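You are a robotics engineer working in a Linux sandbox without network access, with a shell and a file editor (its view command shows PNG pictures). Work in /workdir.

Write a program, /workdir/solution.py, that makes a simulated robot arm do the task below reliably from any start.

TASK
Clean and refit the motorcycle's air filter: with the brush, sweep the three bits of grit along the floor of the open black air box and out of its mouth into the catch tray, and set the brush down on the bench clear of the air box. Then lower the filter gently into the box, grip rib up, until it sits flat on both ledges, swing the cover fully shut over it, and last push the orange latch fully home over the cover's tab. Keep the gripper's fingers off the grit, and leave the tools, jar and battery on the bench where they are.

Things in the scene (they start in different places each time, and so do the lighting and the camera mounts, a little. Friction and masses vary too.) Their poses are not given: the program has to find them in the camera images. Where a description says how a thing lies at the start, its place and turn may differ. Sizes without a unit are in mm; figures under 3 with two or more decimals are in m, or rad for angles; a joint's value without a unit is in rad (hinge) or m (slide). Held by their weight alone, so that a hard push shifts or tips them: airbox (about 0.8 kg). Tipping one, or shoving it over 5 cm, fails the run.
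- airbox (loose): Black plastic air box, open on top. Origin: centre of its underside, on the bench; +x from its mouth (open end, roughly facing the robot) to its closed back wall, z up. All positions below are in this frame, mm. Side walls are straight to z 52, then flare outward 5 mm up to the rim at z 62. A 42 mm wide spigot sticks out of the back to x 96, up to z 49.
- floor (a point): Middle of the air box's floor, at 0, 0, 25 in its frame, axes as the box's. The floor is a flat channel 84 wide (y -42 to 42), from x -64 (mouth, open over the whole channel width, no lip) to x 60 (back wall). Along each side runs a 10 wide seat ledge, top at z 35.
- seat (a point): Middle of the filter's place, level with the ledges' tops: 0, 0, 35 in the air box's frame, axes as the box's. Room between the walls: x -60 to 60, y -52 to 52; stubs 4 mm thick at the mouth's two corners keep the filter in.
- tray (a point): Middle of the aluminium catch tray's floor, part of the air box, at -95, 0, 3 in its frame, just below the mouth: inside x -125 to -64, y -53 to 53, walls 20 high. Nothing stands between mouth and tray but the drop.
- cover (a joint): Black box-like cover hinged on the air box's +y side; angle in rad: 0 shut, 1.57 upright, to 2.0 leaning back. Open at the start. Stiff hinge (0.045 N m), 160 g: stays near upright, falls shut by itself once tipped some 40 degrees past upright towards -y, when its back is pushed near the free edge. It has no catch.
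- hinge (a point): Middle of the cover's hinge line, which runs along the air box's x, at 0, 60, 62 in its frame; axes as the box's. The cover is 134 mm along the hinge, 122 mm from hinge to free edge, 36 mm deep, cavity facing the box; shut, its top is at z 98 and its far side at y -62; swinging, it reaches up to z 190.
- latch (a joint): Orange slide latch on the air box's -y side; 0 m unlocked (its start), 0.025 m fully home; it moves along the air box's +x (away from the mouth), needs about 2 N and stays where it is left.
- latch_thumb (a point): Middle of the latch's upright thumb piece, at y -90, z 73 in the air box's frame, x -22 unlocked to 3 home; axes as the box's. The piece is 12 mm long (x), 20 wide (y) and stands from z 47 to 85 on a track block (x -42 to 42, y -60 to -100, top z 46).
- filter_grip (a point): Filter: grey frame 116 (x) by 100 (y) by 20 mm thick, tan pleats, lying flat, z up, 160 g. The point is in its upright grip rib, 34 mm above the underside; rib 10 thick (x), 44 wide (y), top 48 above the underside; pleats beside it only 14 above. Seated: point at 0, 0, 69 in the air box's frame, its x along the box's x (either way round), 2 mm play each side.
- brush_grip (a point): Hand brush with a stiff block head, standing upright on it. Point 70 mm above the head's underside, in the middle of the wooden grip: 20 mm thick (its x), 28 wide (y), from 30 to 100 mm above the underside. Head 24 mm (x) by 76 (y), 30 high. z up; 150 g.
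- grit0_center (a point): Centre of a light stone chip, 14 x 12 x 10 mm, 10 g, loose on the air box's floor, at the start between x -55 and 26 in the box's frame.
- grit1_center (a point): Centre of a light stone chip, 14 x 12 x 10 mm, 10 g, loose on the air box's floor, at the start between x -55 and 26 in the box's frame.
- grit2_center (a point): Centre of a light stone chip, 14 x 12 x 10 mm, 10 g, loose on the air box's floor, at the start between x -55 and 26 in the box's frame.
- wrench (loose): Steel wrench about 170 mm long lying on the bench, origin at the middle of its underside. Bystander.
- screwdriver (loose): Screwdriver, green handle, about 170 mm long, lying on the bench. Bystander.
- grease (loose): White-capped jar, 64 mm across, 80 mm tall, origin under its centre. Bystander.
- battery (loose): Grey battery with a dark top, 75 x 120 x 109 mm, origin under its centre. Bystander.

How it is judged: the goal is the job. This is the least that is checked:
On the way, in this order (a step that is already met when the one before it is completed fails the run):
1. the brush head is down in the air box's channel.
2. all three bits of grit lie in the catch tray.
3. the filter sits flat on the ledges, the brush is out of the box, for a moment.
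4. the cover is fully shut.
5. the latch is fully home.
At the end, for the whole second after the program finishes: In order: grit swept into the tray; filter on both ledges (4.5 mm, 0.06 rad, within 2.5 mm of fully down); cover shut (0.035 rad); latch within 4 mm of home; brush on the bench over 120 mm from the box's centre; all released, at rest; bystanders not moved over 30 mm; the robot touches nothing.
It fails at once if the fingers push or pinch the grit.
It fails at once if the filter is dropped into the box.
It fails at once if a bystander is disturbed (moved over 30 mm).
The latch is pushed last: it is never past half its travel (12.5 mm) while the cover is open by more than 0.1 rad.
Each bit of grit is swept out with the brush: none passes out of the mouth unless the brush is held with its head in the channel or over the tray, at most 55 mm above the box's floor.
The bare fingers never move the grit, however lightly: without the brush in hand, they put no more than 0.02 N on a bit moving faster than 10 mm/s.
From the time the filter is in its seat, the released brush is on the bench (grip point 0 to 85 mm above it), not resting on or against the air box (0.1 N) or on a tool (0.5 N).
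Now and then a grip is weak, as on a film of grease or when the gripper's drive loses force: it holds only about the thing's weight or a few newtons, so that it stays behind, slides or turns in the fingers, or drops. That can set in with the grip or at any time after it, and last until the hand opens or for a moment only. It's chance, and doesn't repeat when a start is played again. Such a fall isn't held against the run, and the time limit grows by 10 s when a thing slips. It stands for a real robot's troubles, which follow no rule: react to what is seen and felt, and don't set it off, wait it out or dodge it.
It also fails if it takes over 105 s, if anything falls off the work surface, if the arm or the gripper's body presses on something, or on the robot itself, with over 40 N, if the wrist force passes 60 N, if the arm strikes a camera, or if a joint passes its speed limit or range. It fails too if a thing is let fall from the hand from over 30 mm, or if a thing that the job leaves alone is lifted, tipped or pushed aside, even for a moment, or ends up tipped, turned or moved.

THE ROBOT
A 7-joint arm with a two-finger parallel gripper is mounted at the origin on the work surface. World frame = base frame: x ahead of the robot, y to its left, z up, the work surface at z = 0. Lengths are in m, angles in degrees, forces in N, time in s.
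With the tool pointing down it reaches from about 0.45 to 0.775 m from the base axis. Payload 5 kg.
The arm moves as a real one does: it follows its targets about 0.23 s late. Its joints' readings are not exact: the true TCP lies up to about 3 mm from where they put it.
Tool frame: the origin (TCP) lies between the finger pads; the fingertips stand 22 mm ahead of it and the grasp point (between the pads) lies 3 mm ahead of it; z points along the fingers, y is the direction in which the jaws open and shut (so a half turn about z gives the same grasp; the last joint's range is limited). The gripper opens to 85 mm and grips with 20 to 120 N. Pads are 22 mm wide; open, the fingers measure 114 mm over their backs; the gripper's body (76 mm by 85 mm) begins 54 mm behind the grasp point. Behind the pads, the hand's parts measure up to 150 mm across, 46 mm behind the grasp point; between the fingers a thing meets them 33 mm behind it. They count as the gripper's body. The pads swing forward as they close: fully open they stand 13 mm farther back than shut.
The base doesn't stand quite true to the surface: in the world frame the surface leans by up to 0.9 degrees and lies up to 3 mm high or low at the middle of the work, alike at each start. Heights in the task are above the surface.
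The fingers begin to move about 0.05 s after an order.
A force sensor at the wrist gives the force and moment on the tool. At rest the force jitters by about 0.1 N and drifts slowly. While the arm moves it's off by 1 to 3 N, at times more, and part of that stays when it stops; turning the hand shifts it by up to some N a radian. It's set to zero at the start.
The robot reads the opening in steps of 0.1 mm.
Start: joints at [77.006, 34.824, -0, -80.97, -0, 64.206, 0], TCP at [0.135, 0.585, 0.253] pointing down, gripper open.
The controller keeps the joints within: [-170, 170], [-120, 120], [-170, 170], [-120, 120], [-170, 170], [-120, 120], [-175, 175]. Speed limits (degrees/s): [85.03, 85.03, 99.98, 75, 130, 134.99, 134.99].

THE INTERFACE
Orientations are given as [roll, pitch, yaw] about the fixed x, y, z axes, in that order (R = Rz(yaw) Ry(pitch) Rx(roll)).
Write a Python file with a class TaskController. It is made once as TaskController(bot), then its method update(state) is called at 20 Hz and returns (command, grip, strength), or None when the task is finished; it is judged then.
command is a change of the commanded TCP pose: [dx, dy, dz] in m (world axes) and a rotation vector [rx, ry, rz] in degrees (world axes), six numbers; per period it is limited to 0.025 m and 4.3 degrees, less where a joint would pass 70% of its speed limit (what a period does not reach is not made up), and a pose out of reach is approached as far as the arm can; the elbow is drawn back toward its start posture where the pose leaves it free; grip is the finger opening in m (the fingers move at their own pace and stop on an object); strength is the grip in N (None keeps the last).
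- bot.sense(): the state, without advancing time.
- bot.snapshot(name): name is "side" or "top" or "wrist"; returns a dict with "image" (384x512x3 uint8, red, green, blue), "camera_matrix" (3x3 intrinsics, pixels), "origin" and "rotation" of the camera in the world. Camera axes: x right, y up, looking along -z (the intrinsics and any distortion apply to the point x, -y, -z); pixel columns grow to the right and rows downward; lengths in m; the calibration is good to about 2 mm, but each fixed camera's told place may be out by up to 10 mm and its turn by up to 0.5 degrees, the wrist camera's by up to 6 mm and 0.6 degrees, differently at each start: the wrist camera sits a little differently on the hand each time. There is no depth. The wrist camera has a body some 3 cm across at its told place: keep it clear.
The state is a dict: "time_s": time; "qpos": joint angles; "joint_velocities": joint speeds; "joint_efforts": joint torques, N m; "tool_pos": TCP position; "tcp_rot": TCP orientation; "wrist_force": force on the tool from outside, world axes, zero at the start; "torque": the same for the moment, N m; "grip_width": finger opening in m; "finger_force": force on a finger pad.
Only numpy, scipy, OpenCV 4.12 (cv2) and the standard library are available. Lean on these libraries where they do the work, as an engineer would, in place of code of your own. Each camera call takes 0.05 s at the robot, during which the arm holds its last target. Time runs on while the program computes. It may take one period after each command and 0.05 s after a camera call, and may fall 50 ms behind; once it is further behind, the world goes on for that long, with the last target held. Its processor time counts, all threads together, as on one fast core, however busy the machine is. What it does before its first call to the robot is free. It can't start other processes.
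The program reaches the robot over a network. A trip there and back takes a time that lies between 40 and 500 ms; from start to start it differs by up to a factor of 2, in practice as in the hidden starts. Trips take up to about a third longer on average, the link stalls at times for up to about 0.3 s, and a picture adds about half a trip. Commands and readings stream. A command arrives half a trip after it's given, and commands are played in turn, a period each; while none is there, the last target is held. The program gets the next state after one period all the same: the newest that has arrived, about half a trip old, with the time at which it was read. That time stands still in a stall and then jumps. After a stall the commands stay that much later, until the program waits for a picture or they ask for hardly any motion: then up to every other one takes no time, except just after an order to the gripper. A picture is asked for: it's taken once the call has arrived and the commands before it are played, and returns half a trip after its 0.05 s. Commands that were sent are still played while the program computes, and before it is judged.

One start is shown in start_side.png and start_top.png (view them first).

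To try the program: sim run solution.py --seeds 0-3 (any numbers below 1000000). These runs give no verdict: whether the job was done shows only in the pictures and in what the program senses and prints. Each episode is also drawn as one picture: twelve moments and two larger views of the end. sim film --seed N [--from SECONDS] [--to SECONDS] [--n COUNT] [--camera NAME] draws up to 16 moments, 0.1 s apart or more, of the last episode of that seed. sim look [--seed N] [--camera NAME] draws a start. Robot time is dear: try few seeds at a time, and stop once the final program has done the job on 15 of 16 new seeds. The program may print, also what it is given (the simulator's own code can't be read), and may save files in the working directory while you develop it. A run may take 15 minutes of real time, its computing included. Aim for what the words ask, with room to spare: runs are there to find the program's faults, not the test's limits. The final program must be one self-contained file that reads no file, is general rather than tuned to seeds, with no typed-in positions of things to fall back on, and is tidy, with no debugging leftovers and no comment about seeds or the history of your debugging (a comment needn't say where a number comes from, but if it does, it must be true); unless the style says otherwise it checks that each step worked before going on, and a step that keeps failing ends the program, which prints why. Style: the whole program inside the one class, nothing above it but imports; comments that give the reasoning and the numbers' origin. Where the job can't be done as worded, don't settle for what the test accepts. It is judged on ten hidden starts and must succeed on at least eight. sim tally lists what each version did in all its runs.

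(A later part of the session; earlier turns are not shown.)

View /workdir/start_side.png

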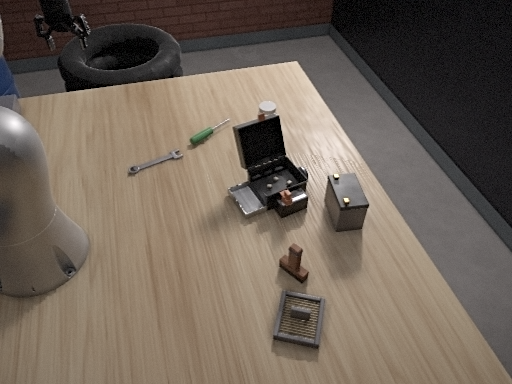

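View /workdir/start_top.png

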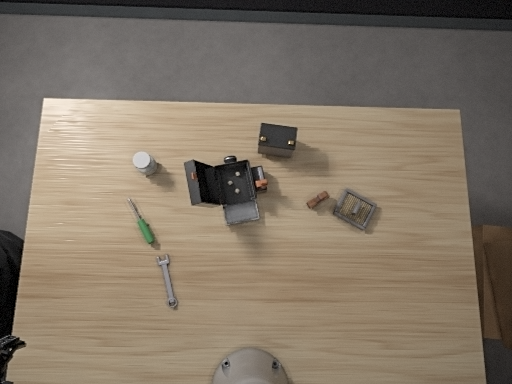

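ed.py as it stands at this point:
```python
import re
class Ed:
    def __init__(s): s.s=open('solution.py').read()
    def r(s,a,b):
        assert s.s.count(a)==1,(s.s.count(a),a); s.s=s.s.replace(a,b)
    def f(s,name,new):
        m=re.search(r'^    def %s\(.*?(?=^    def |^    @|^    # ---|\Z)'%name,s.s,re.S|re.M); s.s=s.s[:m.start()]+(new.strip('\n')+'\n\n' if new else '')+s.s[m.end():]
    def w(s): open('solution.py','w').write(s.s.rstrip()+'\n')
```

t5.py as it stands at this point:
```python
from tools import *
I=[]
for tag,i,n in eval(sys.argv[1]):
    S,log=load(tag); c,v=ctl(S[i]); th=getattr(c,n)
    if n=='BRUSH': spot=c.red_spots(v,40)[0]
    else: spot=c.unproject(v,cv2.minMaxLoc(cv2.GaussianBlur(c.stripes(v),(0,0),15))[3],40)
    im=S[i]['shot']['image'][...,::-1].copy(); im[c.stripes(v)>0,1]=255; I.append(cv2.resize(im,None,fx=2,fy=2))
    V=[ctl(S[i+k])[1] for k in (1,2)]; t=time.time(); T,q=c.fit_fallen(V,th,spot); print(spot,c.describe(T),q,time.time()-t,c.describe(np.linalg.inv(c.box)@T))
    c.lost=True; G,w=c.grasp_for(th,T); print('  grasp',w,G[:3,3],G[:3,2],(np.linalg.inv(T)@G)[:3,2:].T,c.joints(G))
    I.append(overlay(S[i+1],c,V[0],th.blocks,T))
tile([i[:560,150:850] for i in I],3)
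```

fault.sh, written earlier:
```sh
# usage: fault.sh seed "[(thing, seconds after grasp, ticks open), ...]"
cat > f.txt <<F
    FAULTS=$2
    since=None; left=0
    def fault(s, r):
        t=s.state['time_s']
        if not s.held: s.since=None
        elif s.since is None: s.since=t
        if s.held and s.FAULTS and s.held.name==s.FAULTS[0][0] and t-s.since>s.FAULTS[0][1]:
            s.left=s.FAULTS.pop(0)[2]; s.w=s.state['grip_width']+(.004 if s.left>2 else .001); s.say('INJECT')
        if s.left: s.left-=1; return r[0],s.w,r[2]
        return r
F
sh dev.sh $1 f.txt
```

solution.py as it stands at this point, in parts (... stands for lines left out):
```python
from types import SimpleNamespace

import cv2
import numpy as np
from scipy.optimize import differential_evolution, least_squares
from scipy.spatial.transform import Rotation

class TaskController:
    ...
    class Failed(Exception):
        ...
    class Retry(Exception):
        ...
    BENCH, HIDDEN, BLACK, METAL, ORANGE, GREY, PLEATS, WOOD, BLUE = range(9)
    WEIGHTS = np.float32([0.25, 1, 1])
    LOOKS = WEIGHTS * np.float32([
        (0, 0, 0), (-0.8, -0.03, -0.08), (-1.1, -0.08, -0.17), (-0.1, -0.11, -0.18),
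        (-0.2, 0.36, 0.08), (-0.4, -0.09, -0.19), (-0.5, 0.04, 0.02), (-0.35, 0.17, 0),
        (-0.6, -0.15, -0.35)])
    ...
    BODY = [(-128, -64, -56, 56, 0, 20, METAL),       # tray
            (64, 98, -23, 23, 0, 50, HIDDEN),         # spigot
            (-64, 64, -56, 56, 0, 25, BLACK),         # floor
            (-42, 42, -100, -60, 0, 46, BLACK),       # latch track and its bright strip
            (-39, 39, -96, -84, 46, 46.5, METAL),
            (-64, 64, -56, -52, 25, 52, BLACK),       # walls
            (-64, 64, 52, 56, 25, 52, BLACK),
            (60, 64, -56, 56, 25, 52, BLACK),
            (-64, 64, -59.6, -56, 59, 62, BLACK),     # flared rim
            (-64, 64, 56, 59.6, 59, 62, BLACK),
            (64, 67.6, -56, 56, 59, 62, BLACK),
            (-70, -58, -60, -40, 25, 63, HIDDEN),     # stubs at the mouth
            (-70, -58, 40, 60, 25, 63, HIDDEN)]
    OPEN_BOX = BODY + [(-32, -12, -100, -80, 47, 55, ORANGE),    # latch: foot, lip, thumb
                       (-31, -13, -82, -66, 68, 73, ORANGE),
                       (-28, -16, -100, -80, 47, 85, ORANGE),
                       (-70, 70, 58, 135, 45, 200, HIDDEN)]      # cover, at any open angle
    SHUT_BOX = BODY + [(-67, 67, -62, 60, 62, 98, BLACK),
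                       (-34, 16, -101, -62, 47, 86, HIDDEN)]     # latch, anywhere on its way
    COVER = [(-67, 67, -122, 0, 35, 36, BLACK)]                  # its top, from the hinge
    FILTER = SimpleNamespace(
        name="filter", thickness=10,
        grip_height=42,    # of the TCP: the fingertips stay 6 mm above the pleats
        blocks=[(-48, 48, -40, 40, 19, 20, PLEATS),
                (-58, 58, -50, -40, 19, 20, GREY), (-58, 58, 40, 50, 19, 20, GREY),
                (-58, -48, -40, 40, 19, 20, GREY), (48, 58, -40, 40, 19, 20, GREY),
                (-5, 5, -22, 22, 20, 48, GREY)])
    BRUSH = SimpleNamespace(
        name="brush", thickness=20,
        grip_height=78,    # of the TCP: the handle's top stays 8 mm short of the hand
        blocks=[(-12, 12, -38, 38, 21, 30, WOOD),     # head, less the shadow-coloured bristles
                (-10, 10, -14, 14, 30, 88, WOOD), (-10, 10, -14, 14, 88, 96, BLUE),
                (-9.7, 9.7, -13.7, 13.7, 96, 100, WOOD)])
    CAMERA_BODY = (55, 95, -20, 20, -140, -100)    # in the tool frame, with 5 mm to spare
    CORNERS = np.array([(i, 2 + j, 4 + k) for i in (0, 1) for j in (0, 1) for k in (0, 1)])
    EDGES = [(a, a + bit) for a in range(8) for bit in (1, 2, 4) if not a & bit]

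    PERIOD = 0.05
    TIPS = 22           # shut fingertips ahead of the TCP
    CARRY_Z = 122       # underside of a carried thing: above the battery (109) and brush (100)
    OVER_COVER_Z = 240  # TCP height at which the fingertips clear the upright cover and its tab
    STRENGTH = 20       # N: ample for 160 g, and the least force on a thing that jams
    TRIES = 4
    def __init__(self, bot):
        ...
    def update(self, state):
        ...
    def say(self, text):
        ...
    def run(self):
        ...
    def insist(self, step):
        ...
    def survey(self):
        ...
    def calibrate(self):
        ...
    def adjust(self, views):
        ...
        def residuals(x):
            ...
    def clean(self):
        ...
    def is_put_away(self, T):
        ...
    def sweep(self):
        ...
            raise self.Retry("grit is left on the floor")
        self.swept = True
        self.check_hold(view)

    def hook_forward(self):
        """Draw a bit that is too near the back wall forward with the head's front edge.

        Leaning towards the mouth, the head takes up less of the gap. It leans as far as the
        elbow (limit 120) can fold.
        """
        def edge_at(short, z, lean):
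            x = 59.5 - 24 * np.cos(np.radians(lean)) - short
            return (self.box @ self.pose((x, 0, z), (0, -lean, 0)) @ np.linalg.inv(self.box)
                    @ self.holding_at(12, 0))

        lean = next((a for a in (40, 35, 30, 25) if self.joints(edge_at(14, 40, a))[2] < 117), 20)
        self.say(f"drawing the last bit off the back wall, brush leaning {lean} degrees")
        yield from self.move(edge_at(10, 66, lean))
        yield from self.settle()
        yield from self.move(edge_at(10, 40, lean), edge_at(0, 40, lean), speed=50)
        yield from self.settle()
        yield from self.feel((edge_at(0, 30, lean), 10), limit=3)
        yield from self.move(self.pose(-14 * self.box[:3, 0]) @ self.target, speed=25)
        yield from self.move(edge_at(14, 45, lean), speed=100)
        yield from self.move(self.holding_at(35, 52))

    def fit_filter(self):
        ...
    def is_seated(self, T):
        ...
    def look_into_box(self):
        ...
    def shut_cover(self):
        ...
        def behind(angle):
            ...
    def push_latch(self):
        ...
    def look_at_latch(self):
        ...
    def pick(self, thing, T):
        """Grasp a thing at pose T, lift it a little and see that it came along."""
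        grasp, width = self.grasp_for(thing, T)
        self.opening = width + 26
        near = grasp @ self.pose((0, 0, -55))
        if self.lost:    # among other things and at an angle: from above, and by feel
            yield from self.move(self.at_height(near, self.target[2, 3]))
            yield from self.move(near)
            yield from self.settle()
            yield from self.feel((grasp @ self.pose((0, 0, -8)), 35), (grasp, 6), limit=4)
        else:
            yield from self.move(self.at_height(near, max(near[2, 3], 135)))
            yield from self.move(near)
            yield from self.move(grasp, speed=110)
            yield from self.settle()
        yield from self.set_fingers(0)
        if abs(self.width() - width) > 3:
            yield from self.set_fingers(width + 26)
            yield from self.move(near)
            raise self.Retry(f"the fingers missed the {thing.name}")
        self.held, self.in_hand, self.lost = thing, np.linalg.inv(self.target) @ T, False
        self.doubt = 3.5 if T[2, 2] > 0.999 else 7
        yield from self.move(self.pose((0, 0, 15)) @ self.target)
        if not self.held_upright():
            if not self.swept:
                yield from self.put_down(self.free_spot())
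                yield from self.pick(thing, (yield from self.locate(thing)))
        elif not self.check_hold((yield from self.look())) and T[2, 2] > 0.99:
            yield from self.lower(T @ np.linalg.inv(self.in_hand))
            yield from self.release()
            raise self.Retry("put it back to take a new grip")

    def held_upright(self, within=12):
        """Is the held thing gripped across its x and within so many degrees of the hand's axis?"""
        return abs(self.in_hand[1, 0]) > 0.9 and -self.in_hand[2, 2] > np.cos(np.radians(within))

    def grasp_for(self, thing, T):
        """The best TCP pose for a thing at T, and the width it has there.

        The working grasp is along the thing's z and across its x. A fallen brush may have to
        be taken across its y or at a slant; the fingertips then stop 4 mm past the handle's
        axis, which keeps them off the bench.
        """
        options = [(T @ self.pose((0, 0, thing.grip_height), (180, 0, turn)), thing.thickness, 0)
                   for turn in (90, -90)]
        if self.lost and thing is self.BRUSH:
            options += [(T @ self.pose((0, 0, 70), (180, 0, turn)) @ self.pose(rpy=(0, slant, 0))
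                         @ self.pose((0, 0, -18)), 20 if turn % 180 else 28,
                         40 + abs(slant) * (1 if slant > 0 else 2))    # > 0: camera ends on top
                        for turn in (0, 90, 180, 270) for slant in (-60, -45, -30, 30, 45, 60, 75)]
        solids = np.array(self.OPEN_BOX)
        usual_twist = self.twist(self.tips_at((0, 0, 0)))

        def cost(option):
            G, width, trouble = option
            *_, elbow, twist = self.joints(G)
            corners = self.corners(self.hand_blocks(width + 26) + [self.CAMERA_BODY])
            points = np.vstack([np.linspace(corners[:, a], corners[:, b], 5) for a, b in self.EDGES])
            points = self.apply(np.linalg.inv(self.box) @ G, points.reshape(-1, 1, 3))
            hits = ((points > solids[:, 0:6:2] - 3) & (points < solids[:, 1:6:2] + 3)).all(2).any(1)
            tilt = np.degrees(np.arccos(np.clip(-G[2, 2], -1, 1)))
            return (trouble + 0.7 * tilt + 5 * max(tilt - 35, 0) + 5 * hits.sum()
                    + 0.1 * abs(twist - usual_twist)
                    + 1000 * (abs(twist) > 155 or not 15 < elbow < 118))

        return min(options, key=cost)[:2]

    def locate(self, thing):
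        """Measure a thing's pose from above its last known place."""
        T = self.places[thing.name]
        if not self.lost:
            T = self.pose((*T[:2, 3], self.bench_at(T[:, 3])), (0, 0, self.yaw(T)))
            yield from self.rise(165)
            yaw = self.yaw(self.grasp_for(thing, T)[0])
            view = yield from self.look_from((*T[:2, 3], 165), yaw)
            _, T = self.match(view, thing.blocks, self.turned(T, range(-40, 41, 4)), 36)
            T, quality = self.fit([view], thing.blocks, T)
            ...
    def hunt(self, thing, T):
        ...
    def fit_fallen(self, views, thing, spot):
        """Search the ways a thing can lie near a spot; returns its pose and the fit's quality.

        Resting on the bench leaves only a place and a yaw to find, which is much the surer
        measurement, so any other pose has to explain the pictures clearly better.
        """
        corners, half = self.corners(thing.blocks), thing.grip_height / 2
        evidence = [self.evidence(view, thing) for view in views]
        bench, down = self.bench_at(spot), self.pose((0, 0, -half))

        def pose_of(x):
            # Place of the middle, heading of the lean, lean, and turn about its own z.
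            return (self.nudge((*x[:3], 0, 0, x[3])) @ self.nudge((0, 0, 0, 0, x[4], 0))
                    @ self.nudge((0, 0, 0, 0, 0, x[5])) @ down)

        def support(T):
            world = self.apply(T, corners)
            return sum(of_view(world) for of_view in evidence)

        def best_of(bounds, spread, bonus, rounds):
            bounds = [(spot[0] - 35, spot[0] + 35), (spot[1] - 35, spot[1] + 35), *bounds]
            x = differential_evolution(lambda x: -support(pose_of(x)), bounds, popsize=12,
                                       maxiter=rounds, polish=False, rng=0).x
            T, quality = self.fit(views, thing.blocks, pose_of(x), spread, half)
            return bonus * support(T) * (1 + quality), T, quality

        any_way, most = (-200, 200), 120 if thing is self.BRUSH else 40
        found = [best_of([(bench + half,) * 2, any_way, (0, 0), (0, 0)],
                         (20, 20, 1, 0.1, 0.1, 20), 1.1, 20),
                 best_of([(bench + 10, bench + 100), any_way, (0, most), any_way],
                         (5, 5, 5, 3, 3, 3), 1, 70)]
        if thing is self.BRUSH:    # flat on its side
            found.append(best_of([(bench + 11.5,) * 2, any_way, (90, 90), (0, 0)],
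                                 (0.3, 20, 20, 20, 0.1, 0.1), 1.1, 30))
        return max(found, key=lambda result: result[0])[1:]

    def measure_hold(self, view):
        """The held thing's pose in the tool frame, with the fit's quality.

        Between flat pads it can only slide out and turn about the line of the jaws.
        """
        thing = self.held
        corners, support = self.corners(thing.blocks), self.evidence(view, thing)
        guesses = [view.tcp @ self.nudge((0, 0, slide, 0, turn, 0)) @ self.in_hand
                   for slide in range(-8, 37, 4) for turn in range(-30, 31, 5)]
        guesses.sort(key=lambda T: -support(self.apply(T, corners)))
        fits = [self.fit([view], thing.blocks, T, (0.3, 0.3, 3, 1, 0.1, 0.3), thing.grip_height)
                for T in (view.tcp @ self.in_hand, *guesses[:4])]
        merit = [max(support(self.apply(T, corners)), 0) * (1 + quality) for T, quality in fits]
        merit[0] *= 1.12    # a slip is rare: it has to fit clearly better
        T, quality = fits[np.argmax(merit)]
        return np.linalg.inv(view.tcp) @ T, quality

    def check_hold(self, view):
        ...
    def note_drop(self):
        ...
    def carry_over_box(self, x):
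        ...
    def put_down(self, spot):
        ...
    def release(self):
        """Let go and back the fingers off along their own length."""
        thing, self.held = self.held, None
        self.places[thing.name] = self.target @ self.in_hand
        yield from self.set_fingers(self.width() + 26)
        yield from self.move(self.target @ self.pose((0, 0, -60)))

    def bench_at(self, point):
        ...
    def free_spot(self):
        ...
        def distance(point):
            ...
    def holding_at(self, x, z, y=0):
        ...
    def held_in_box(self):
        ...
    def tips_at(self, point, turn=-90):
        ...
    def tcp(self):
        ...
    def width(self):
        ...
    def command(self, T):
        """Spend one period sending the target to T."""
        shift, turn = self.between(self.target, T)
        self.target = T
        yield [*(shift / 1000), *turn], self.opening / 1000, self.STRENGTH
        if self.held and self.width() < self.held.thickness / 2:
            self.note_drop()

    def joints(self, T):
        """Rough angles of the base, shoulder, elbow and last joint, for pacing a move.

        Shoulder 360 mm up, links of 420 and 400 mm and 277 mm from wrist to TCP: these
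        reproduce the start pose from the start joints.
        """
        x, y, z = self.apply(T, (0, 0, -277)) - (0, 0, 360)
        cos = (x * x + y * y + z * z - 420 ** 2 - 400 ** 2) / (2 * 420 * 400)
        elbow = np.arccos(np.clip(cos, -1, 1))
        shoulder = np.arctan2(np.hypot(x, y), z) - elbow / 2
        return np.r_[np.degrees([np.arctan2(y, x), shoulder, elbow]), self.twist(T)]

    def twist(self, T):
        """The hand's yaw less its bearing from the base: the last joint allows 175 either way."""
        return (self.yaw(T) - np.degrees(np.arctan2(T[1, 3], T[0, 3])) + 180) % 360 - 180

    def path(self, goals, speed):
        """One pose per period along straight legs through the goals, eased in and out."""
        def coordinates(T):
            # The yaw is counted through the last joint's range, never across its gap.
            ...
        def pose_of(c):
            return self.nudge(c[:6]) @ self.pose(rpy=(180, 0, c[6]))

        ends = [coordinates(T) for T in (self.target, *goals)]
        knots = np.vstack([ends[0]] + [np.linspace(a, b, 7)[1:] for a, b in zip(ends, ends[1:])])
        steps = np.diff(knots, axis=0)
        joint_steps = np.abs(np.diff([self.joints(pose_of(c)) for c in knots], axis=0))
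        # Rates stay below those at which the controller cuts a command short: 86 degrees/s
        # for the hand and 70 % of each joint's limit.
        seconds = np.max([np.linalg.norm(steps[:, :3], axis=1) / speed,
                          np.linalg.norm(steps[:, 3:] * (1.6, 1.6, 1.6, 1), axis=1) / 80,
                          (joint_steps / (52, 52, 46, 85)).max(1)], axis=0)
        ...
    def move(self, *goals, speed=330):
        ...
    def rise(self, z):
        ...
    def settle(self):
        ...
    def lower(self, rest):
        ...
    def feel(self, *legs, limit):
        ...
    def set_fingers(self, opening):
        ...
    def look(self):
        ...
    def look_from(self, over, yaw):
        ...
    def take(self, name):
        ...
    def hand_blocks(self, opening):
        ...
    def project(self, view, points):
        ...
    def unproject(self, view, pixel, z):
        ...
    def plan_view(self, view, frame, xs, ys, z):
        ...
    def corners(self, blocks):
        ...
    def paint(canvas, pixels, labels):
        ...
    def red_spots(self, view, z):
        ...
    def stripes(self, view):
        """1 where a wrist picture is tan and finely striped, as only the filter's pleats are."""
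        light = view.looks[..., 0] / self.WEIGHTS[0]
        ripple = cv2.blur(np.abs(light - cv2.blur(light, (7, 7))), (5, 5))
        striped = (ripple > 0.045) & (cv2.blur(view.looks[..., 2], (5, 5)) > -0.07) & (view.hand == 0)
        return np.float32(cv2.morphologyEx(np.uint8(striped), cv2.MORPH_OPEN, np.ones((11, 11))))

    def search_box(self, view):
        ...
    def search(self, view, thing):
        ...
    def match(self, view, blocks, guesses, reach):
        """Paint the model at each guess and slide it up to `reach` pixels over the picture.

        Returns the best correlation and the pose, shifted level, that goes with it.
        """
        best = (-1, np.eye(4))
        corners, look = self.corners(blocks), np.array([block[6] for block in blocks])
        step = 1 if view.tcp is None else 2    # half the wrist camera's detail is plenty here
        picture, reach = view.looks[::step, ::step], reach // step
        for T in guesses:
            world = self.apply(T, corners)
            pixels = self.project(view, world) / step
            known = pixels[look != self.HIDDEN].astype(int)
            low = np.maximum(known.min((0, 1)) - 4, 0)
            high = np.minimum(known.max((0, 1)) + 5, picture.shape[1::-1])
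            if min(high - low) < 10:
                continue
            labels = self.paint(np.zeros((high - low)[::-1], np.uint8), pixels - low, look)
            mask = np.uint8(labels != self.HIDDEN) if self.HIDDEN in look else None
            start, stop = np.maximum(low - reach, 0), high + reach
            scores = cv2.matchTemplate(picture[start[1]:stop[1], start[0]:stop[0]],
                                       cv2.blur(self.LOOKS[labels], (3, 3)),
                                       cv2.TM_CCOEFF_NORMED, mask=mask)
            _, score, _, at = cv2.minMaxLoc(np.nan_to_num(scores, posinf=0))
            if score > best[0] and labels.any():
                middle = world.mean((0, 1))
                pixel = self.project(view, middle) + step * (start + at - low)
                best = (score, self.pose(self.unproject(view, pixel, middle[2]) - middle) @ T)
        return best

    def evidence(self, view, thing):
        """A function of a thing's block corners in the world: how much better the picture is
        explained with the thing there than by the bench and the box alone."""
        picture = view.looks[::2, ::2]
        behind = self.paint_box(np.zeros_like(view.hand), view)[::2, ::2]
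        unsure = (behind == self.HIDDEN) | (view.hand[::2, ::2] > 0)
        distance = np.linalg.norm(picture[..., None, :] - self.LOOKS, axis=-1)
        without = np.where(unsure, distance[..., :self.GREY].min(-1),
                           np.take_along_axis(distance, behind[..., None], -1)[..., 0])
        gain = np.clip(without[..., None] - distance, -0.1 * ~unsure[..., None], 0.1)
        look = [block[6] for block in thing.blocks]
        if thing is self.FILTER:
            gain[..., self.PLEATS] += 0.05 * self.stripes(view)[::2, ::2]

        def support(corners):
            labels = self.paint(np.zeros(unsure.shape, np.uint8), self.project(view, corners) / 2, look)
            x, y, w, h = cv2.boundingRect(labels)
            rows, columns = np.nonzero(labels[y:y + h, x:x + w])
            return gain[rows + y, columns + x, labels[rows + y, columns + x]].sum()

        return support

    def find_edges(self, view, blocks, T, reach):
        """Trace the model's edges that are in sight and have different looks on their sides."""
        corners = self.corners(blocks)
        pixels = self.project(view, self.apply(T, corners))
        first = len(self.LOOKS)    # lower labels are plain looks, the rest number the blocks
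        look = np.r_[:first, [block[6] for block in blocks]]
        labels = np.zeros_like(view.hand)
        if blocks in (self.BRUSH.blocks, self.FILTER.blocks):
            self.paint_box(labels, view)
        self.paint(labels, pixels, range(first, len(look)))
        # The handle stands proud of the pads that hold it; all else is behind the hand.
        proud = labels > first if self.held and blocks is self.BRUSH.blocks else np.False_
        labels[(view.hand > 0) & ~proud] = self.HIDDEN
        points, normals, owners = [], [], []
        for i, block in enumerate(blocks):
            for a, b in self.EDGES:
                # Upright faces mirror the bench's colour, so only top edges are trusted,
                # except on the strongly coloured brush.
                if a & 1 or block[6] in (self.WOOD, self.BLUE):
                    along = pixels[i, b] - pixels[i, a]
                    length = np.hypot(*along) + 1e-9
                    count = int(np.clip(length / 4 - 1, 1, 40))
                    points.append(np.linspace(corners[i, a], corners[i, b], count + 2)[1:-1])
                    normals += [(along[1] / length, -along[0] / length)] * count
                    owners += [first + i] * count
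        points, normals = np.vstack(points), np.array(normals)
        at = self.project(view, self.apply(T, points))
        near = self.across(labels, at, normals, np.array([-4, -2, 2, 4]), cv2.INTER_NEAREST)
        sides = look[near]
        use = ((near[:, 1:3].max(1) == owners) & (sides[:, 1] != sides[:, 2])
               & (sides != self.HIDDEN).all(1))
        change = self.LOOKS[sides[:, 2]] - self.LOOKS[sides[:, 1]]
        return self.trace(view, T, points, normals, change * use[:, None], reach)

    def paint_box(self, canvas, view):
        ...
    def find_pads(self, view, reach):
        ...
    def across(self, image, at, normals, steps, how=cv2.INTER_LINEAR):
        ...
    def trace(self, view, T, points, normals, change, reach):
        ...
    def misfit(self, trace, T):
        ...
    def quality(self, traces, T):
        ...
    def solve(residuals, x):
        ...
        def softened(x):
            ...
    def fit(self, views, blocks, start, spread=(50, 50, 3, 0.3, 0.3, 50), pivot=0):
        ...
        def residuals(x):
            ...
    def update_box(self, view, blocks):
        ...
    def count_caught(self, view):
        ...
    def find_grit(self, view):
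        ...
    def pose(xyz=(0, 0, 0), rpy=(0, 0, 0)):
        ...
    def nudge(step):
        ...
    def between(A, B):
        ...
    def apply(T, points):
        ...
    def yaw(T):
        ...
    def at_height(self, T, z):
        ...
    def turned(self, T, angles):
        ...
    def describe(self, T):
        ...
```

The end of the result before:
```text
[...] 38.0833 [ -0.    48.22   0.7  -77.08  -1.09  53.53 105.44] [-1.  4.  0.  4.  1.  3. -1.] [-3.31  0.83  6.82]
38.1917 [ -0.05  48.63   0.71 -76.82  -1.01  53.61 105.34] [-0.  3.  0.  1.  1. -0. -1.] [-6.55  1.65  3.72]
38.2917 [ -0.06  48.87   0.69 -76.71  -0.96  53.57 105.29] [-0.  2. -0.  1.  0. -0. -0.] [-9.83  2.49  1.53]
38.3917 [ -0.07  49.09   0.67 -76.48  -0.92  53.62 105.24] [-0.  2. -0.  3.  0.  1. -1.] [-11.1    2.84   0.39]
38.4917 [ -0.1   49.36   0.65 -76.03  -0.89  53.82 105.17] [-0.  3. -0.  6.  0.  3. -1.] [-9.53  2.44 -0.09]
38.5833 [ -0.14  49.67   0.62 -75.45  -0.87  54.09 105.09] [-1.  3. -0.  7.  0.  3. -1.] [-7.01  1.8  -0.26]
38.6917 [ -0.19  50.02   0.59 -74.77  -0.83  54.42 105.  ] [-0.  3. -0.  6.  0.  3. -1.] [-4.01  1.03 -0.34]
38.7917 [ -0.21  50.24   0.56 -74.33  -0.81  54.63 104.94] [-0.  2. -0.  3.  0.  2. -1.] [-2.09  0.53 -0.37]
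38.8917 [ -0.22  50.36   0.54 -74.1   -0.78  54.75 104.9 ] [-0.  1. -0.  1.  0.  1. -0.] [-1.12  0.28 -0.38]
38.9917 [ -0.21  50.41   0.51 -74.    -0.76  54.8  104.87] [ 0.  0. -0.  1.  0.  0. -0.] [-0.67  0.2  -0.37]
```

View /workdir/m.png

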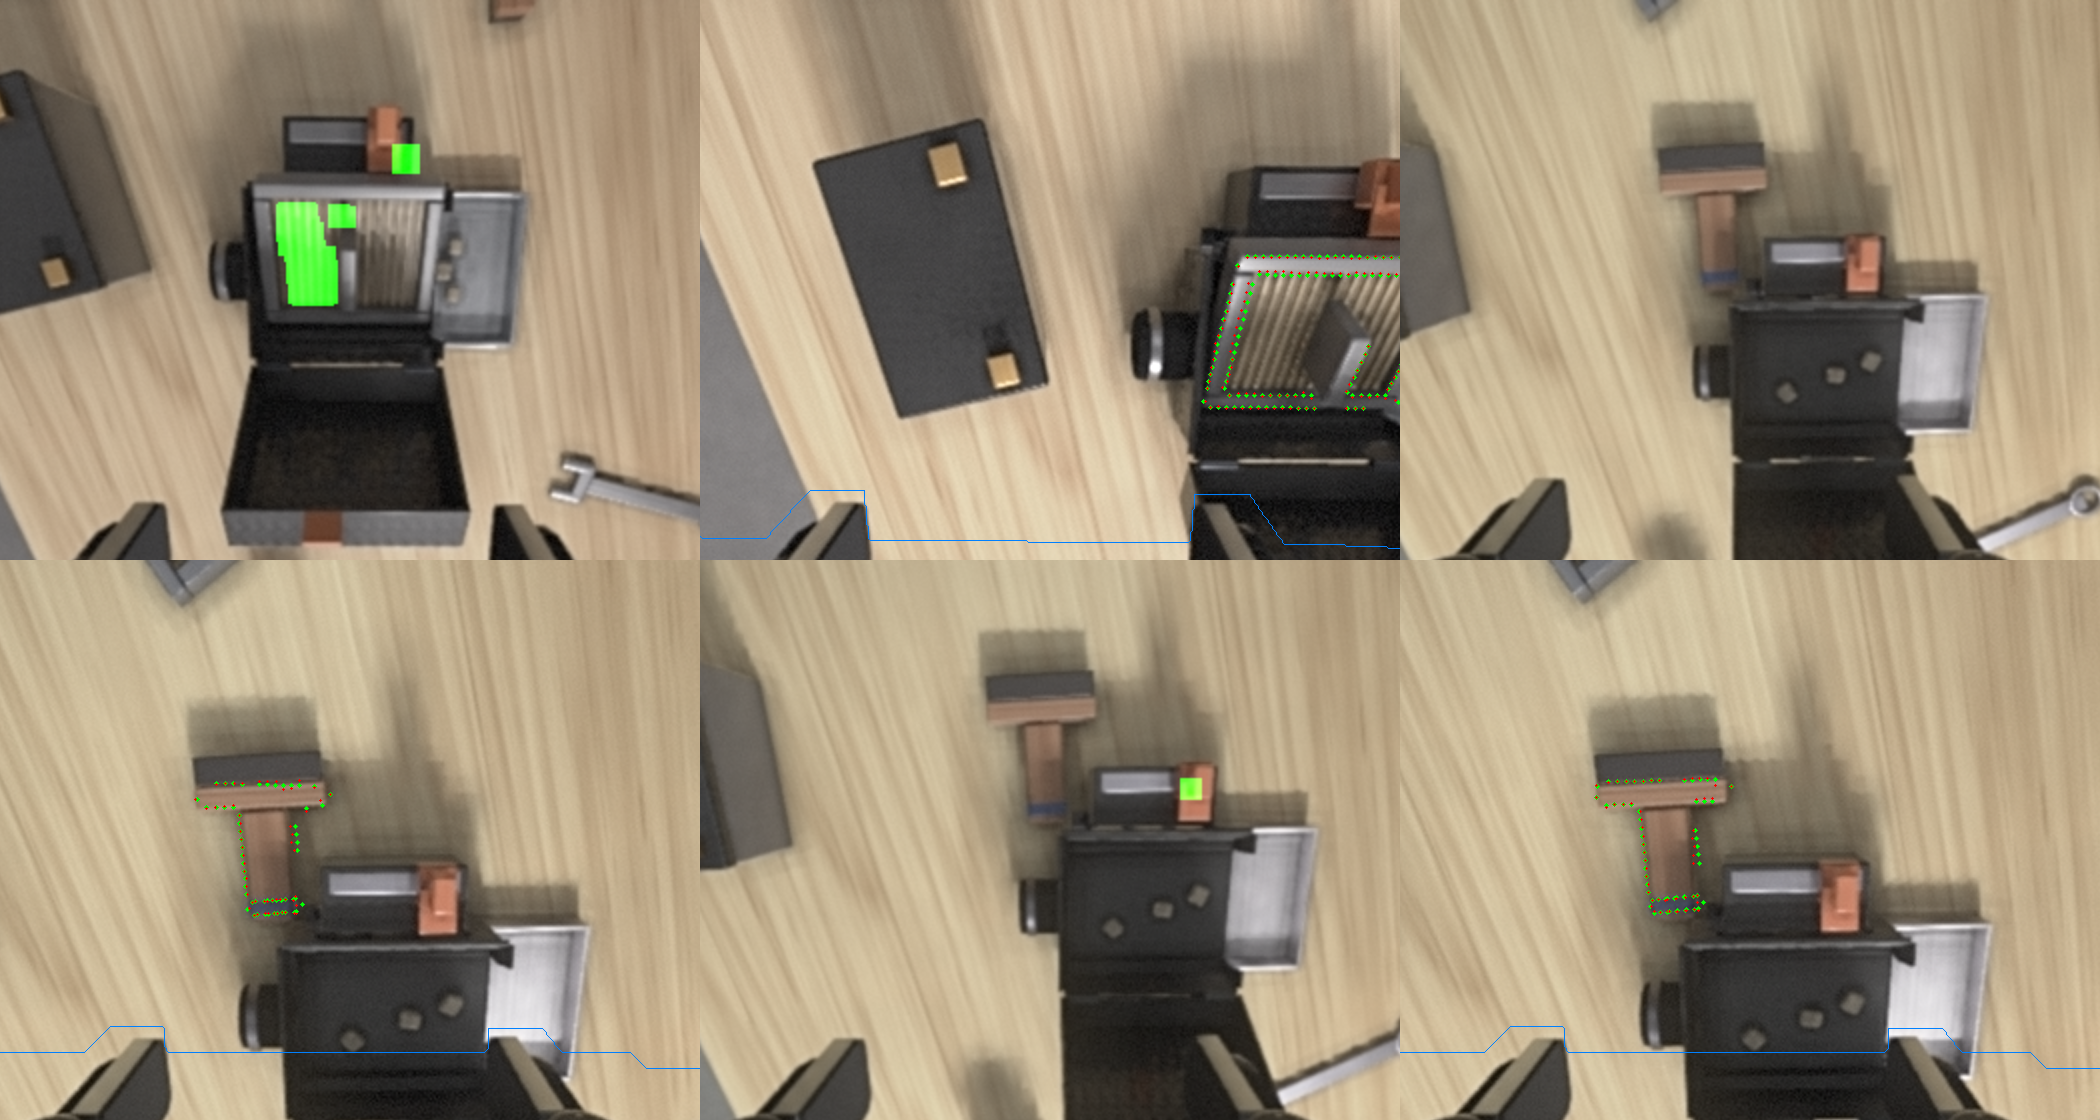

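```bash
cd /workdir; python3 - <<'E'
from ed import *
e=Ed()
e.r("    CAMERA_BODY =","""    FALLEN_BRUSH = [(-12, 12, -38, 38, 0, 17, BLACK),    # on its side the bristles do show
                    (-12, 12, -38, 38, 17, 30, WOOD)] + BRUSH.blocks[1:]
    CAMERA_BODY =""")
e.r("(self.BRUSH.blocks, self.FILTER.blocks):","(self.BRUSH.blocks, self.FALLEN_BRUSH, self.FILTER.blocks):")
e.r("""        corners, half = self.corners(thing.blocks), thing.grip_height / 2
        evidence = [self.evidence(view, thing) for""","""        blocks = self.FALLEN_BRUSH if thing is self.BRUSH else thing.blocks
        corners, half = self.corners(blocks), thing.grip_height / 2
        evidence = [self.evidence(view, blocks) for""")
e.r("self.fit(views, thing.blocks, pose_of","self.fit(views, blocks, pose_of")
e.r("self.evidence(view, thing)","self.evidence(view, thing.blocks)")
e.r("def evidence(self, view, thing)","def evidence(self, view, blocks)")
e.r("""in thing.blocks]
        if thing is self.FILTER:""","""in blocks]
        if self.PLEATS in look:""")
e.r("(spot[0] - 35, spot[0] + 35), (spot[1] - 35, spot[1] + 35)","(spot[0] - 45, spot[0] + 45), (spot[1] - 45, spot[1] + 45)")
e.r("(5, 5)) > -0.07)","(5, 5)) > -0.1)")
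e.f('grasp_for','''
    def grasp_for(self, thing, T):
        """The best TCP pose for a thing at T, and the thing's width between the pads there.

        The working grasp is along the thing's z and across its x. A fallen brush may have to
        be taken across its y or at a slant; the fingertips then stop 4 mm past the handle's
        axis, which keeps them off the bench.
        """
        options = [(T @ self.pose((0, 0, thing.grip_height), (180, 0, turn)), thing.thickness, 0)
                   for turn in (90, -90)]
        if self.lost and thing is self.BRUSH:
            for z, turn, slant in product((55, 70), (0, 90, 180, 270), (-60, -40, 20, 40, 60, 75)):
                G = T @ self.pose((0, 0, z), (180, 0, turn)) @ self.pose(rpy=(0, slant, 0))
                # A negative slant has the camera underneath when the brush is stood up.
                trouble = 40 + max(slant, -2 * slant) + (70 - z) / 3
                options.append((G @ self.pose((0, 0, -18)), 20 if turn % 180 else 28, trouble))
        solids = np.array(self.OPEN_BOX + [(-1e3, 1e3, -1e3, 1e3, -1e3, -4, self.BENCH)])
        usual_twist = self.twist(self.tips_at((0, 0, 0)))

        def cost(option):
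            G, width, trouble = option
            _, _, elbow, wrist, twist = self.joints(G)
            corners = self.corners(self.hand_blocks(width + self.GAPE) + [self.CAMERA_BODY])
            points = np.array([np.linspace(corners[:, a], corners[:, b], 5) for a, b in self.EDGES])
            points = self.apply(np.linalg.inv(self.box) @ G, points.reshape(-1, 1, 3))
            hits = ((points > solids[:, 0:6:2] - 3) & (points < solids[:, 1:6:2] + 3)).all(2).any(1)
            tilt = np.degrees(np.arccos(np.clip(-G[2, 2], -1, 1)))
            possible = tilt < 55 and 15 < elbow < 118 and 7 < wrist < 115 and abs(twist) < 155
            return (not possible, trouble + 0.7 * tilt + 5 * max(tilt - 35, 0) + 5 * hits.sum()
                    + 0.1 * abs(twist - usual_twist))

        best = min(options, key=cost)
        if self.lost and cost(best)[0]:
            raise self.Retry(f"the {thing.name} lies where the hand cannot take it")
        return best[:2]
''')
e.r("from types","from itertools import product\nfrom types")
e.s=e.s.replace("width + 26","width + self.GAPE").replace("self.width() + 26","self.width() + self.GAPE")
e.r("    TRIES = 4","    GAPE = 20           # how much wider than a thing the fingers open\n    TRIES = 5")
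e.f('joints','''
    def joints(self, T):
        """Rough angles of base, shoulder, elbow, wrist and last joint, to pace and vet moves.

        Shoulder 360 mm up, links of 420 and 400 mm and 277 mm from wrist to TCP: these
        reproduce the start pose from the start joints.
        """
        x, y, z = self.apply(T, (0, 0, -277)) - (0, 0, 360)
        radius = np.hypot(x, y)
        cos = (radius ** 2 + z ** 2 - 420 ** 2 - 400 ** 2) / (2 * 420 * 400)
        elbow = np.arccos(np.clip(cos, -1, 1))
        shoulder = np.arctan2(radius, z) - np.arctan2(400 * np.sin(elbow), 420 + 400 * cos)
        wrist = np.pi - shoulder - elbow - np.arctan2(T[:2, 2] @ (x, y) / radius, -T[2, 2])
        return np.r_[np.degrees([np.arctan2(y, x), shoulder, elbow, wrist]), self.twist(T)]
''')
e.r("(52, 52, 46, 85)","(52, 52, 46, 85, 85)")
e.r('''It leans as far as the
        elbow (limit 120) can fold.''','''It leans as far as it
        can without the elbow reaching its limit of 120 or the wrist straightening out.''')
e.r('''        lean = next((a for a in (40, 35, 30, 25) if self.joints(edge_at(14, 40, a))[2] < 117), 20)
''','''        for lean in range(36, 19, -2):
            _, _, elbow, wrist, _ = self.joints(edge_at(14, 30, lean))
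            if elbow < 117 and wrist > 5:
                break
''')
e.r("seen, 8\n","seen, 6\n")
e.w()
E
python3 t5.py "[('A',13,'FILTER'),('B',6,'BRUSH'),('B',9,'BRUSH'),('B',12,'BRUSH')]"
sh fault.sh 2 "[('filter',2.6,8)]" & sleep 3; sh fault.sh 1 "[('brush',1.5,8)]"; wait
```

```text
[633.13 -12.37  40.  ] (605.6, -6.6, 44.9), yaw 166.1, tilt 24 0.7832167832167832 1.3748226165771484 (-2.7, -19.2, 43.5), yaw -179.6, tilt 24
  grasp 10 [609.61  10.33  83.1 ] [-0.09 -0.4  -0.91] [[ 0.  0. -1.]
 [-0. -0. 42.]] [  10.88   55.46   75.64   59.41 -105.08]
[596.98 -14.52  40.  ] (590.2, -57.9, 11.4), yaw 107.3, tilt 90 0.6467661691542289 0.8819296360015869 (80.9, -160.7, 11.3), yaw 138.0, tilt 90
  grasp 28 [602.06   0.58  28.78] [-0.05 -0.25 -0.97] [[  0.97  -0.    -0.26]
 [-17.39   0.    59.66]] [ 6.56 56.55 81.   47.19 78.47]
[598.28 -13.42  40.  ] (590.2, -57.9, 11.4), yaw 132.6, tilt 90 0.6280193236714976 0.9135851860046387 (80.9, -160.7, 11.4), yaw 138.3, tilt 90
  grasp 28 [602.07   0.61  28.79] [-0.05 -0.25 -0.97] [[  0.97  -0.    -0.26]
 [-17.39   0.    59.66]] [ 6.56 56.55 81.01 47.19 78.48]
[598.07 -16.78  40.  ] (588.8, -57.4, 18.8), yaw -7.4, tilt 88 0.6604938271604939 0.9068856239318848 (79.4, -160.6, 18.8), yaw 7.5, tilt 88
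  grasp 28 [592.69   6.47  34.39] [ 0.35 -0.55 -0.76] [[  0.87  -0.    -0.5 ]
 [-15.59   0.    64.  ]] [17.74 54.65 99.02 13.86 62.28]
seed 1: ran (79.76 s, 2.36 s of it while the program computed)
  peaks (forces smoothed over 0.04 s; joint_speed as a share of its limit): {'wrist_N': 13.28, 'joint_speed': 0.58}
  printed:
    [  7.9 s] air box at (622.6, 149.0, 0.6), yaw 15.3, tilt 1, 82% of its edges fit; grit at x [-14, -43, 10]
    [ 10.9 s] brush at (516.2, -389.5, 0.7), yaw 145.3, tilt 1, 69% of its edges fit
    [ 15.1 s] INJECT
    [ 15.8 s] clean: the brush slipped out of the fingers
    [ 20.4 s] brush at (506.4, -394.5, 3.6), yaw -33.5, tilt 0, 63% of its edges fit
    [ 37.5 s] brush down at x 35.1, z 25.4 (floor 25)
    [ 41.5 s] grit: 0 on the floor, 3.1 bits' worth in the tray
    [ 49.0 s] brush at (579.6, -69.9, 0.2), yaw 4.0, tilt 0, 82% of its edges fit
    [ 50.8 s] filter at (628.9, -288.5, 4.2), yaw 164.5, tilt 0, 99% of its edges fit
    [ 63.5 s] filter down at z 34.6 (ledges 35)
    [ 65.2 s] filter seen in the box at (0.5, 0.1, 33.8), yaw 0.3, tilt 1, 81% of its edges fit
    [ 71.5 s] cover open by -1.9 degrees, 57% of its edges fit
    [ 78.1 s] latch at 25.8 of 25 mm
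    [ 78.1 s] done
    log 9967
seed 1 drawn, picture: /workdir/pics/film_11_1.png
1 run
seed 2: ran (96.03 s, 2.04 s of it while the program computed)
  peaks (forces smoothed over 0.04 s; joint_speed as a share of its limit): {'wrist_N': 22.01, 'joint_speed': 0.59}
  printed:
    [  8.1 s] air box at (613.5, 11.1, 1.4), yaw -14.3, tilt 1, 84% of its edges fit; grit at x [-17, 29, -39]
    [ 11.0 s] brush at (419.9, -389.0, 6.8), yaw 21.3, tilt 0, 82% of its edges fit
    [ 18.3 s] drawing the last bit off the back wall, brush leaning 28 degrees
    [ 26.8 s] brush down at x 47.5, z 33.9 (floor 25)
    [ 30.9 s] grit: 3 on the floor, 0.0 bits' worth in the tray
    [ 30.9 s] clean: grit is left on the floor
    [ 39.1 s] brush down at x 42.3, z 24.6 (floor 25)
    [ 43.1 s] grit: 0 on the floor, 3.3 bits' worth in the tray
    [ 51.4 s] brush at (464.1, -160.4, 4.6), yaw -8.1, tilt 1, 91% of its edges fit
    [ 53.2 s] filter at (553.7, -303.4, 2.4), yaw 38.0, tilt 0, 88% of its edges fit
    [ 58.6 s] INJECT
    [ 59.3 s] fit_filter: the filter slipped out of the fingers
    [ 63.8 s] filter at (609.3, 2.1, 44.8), yaw 166.0, tilt 22, 82% of its edges fit
    [ 79.8 s] filter down at z 37.4 (ledges 35)
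    [ 81.5 s] filter seen in the box at (-0.5, 0.4, 35.7), yaw 0.4, tilt 0, 91% of its edges fit
    [ 87.9 s] cover open by -1.4 degrees, 69% of its edges fit
    [ 94.4 s] latch at 25.5 of 25 mm
    [ 94.4 s] done
    log 2576
seed 2 drawn, picture: /workdir/pics/film_10_2.png
1 run
```

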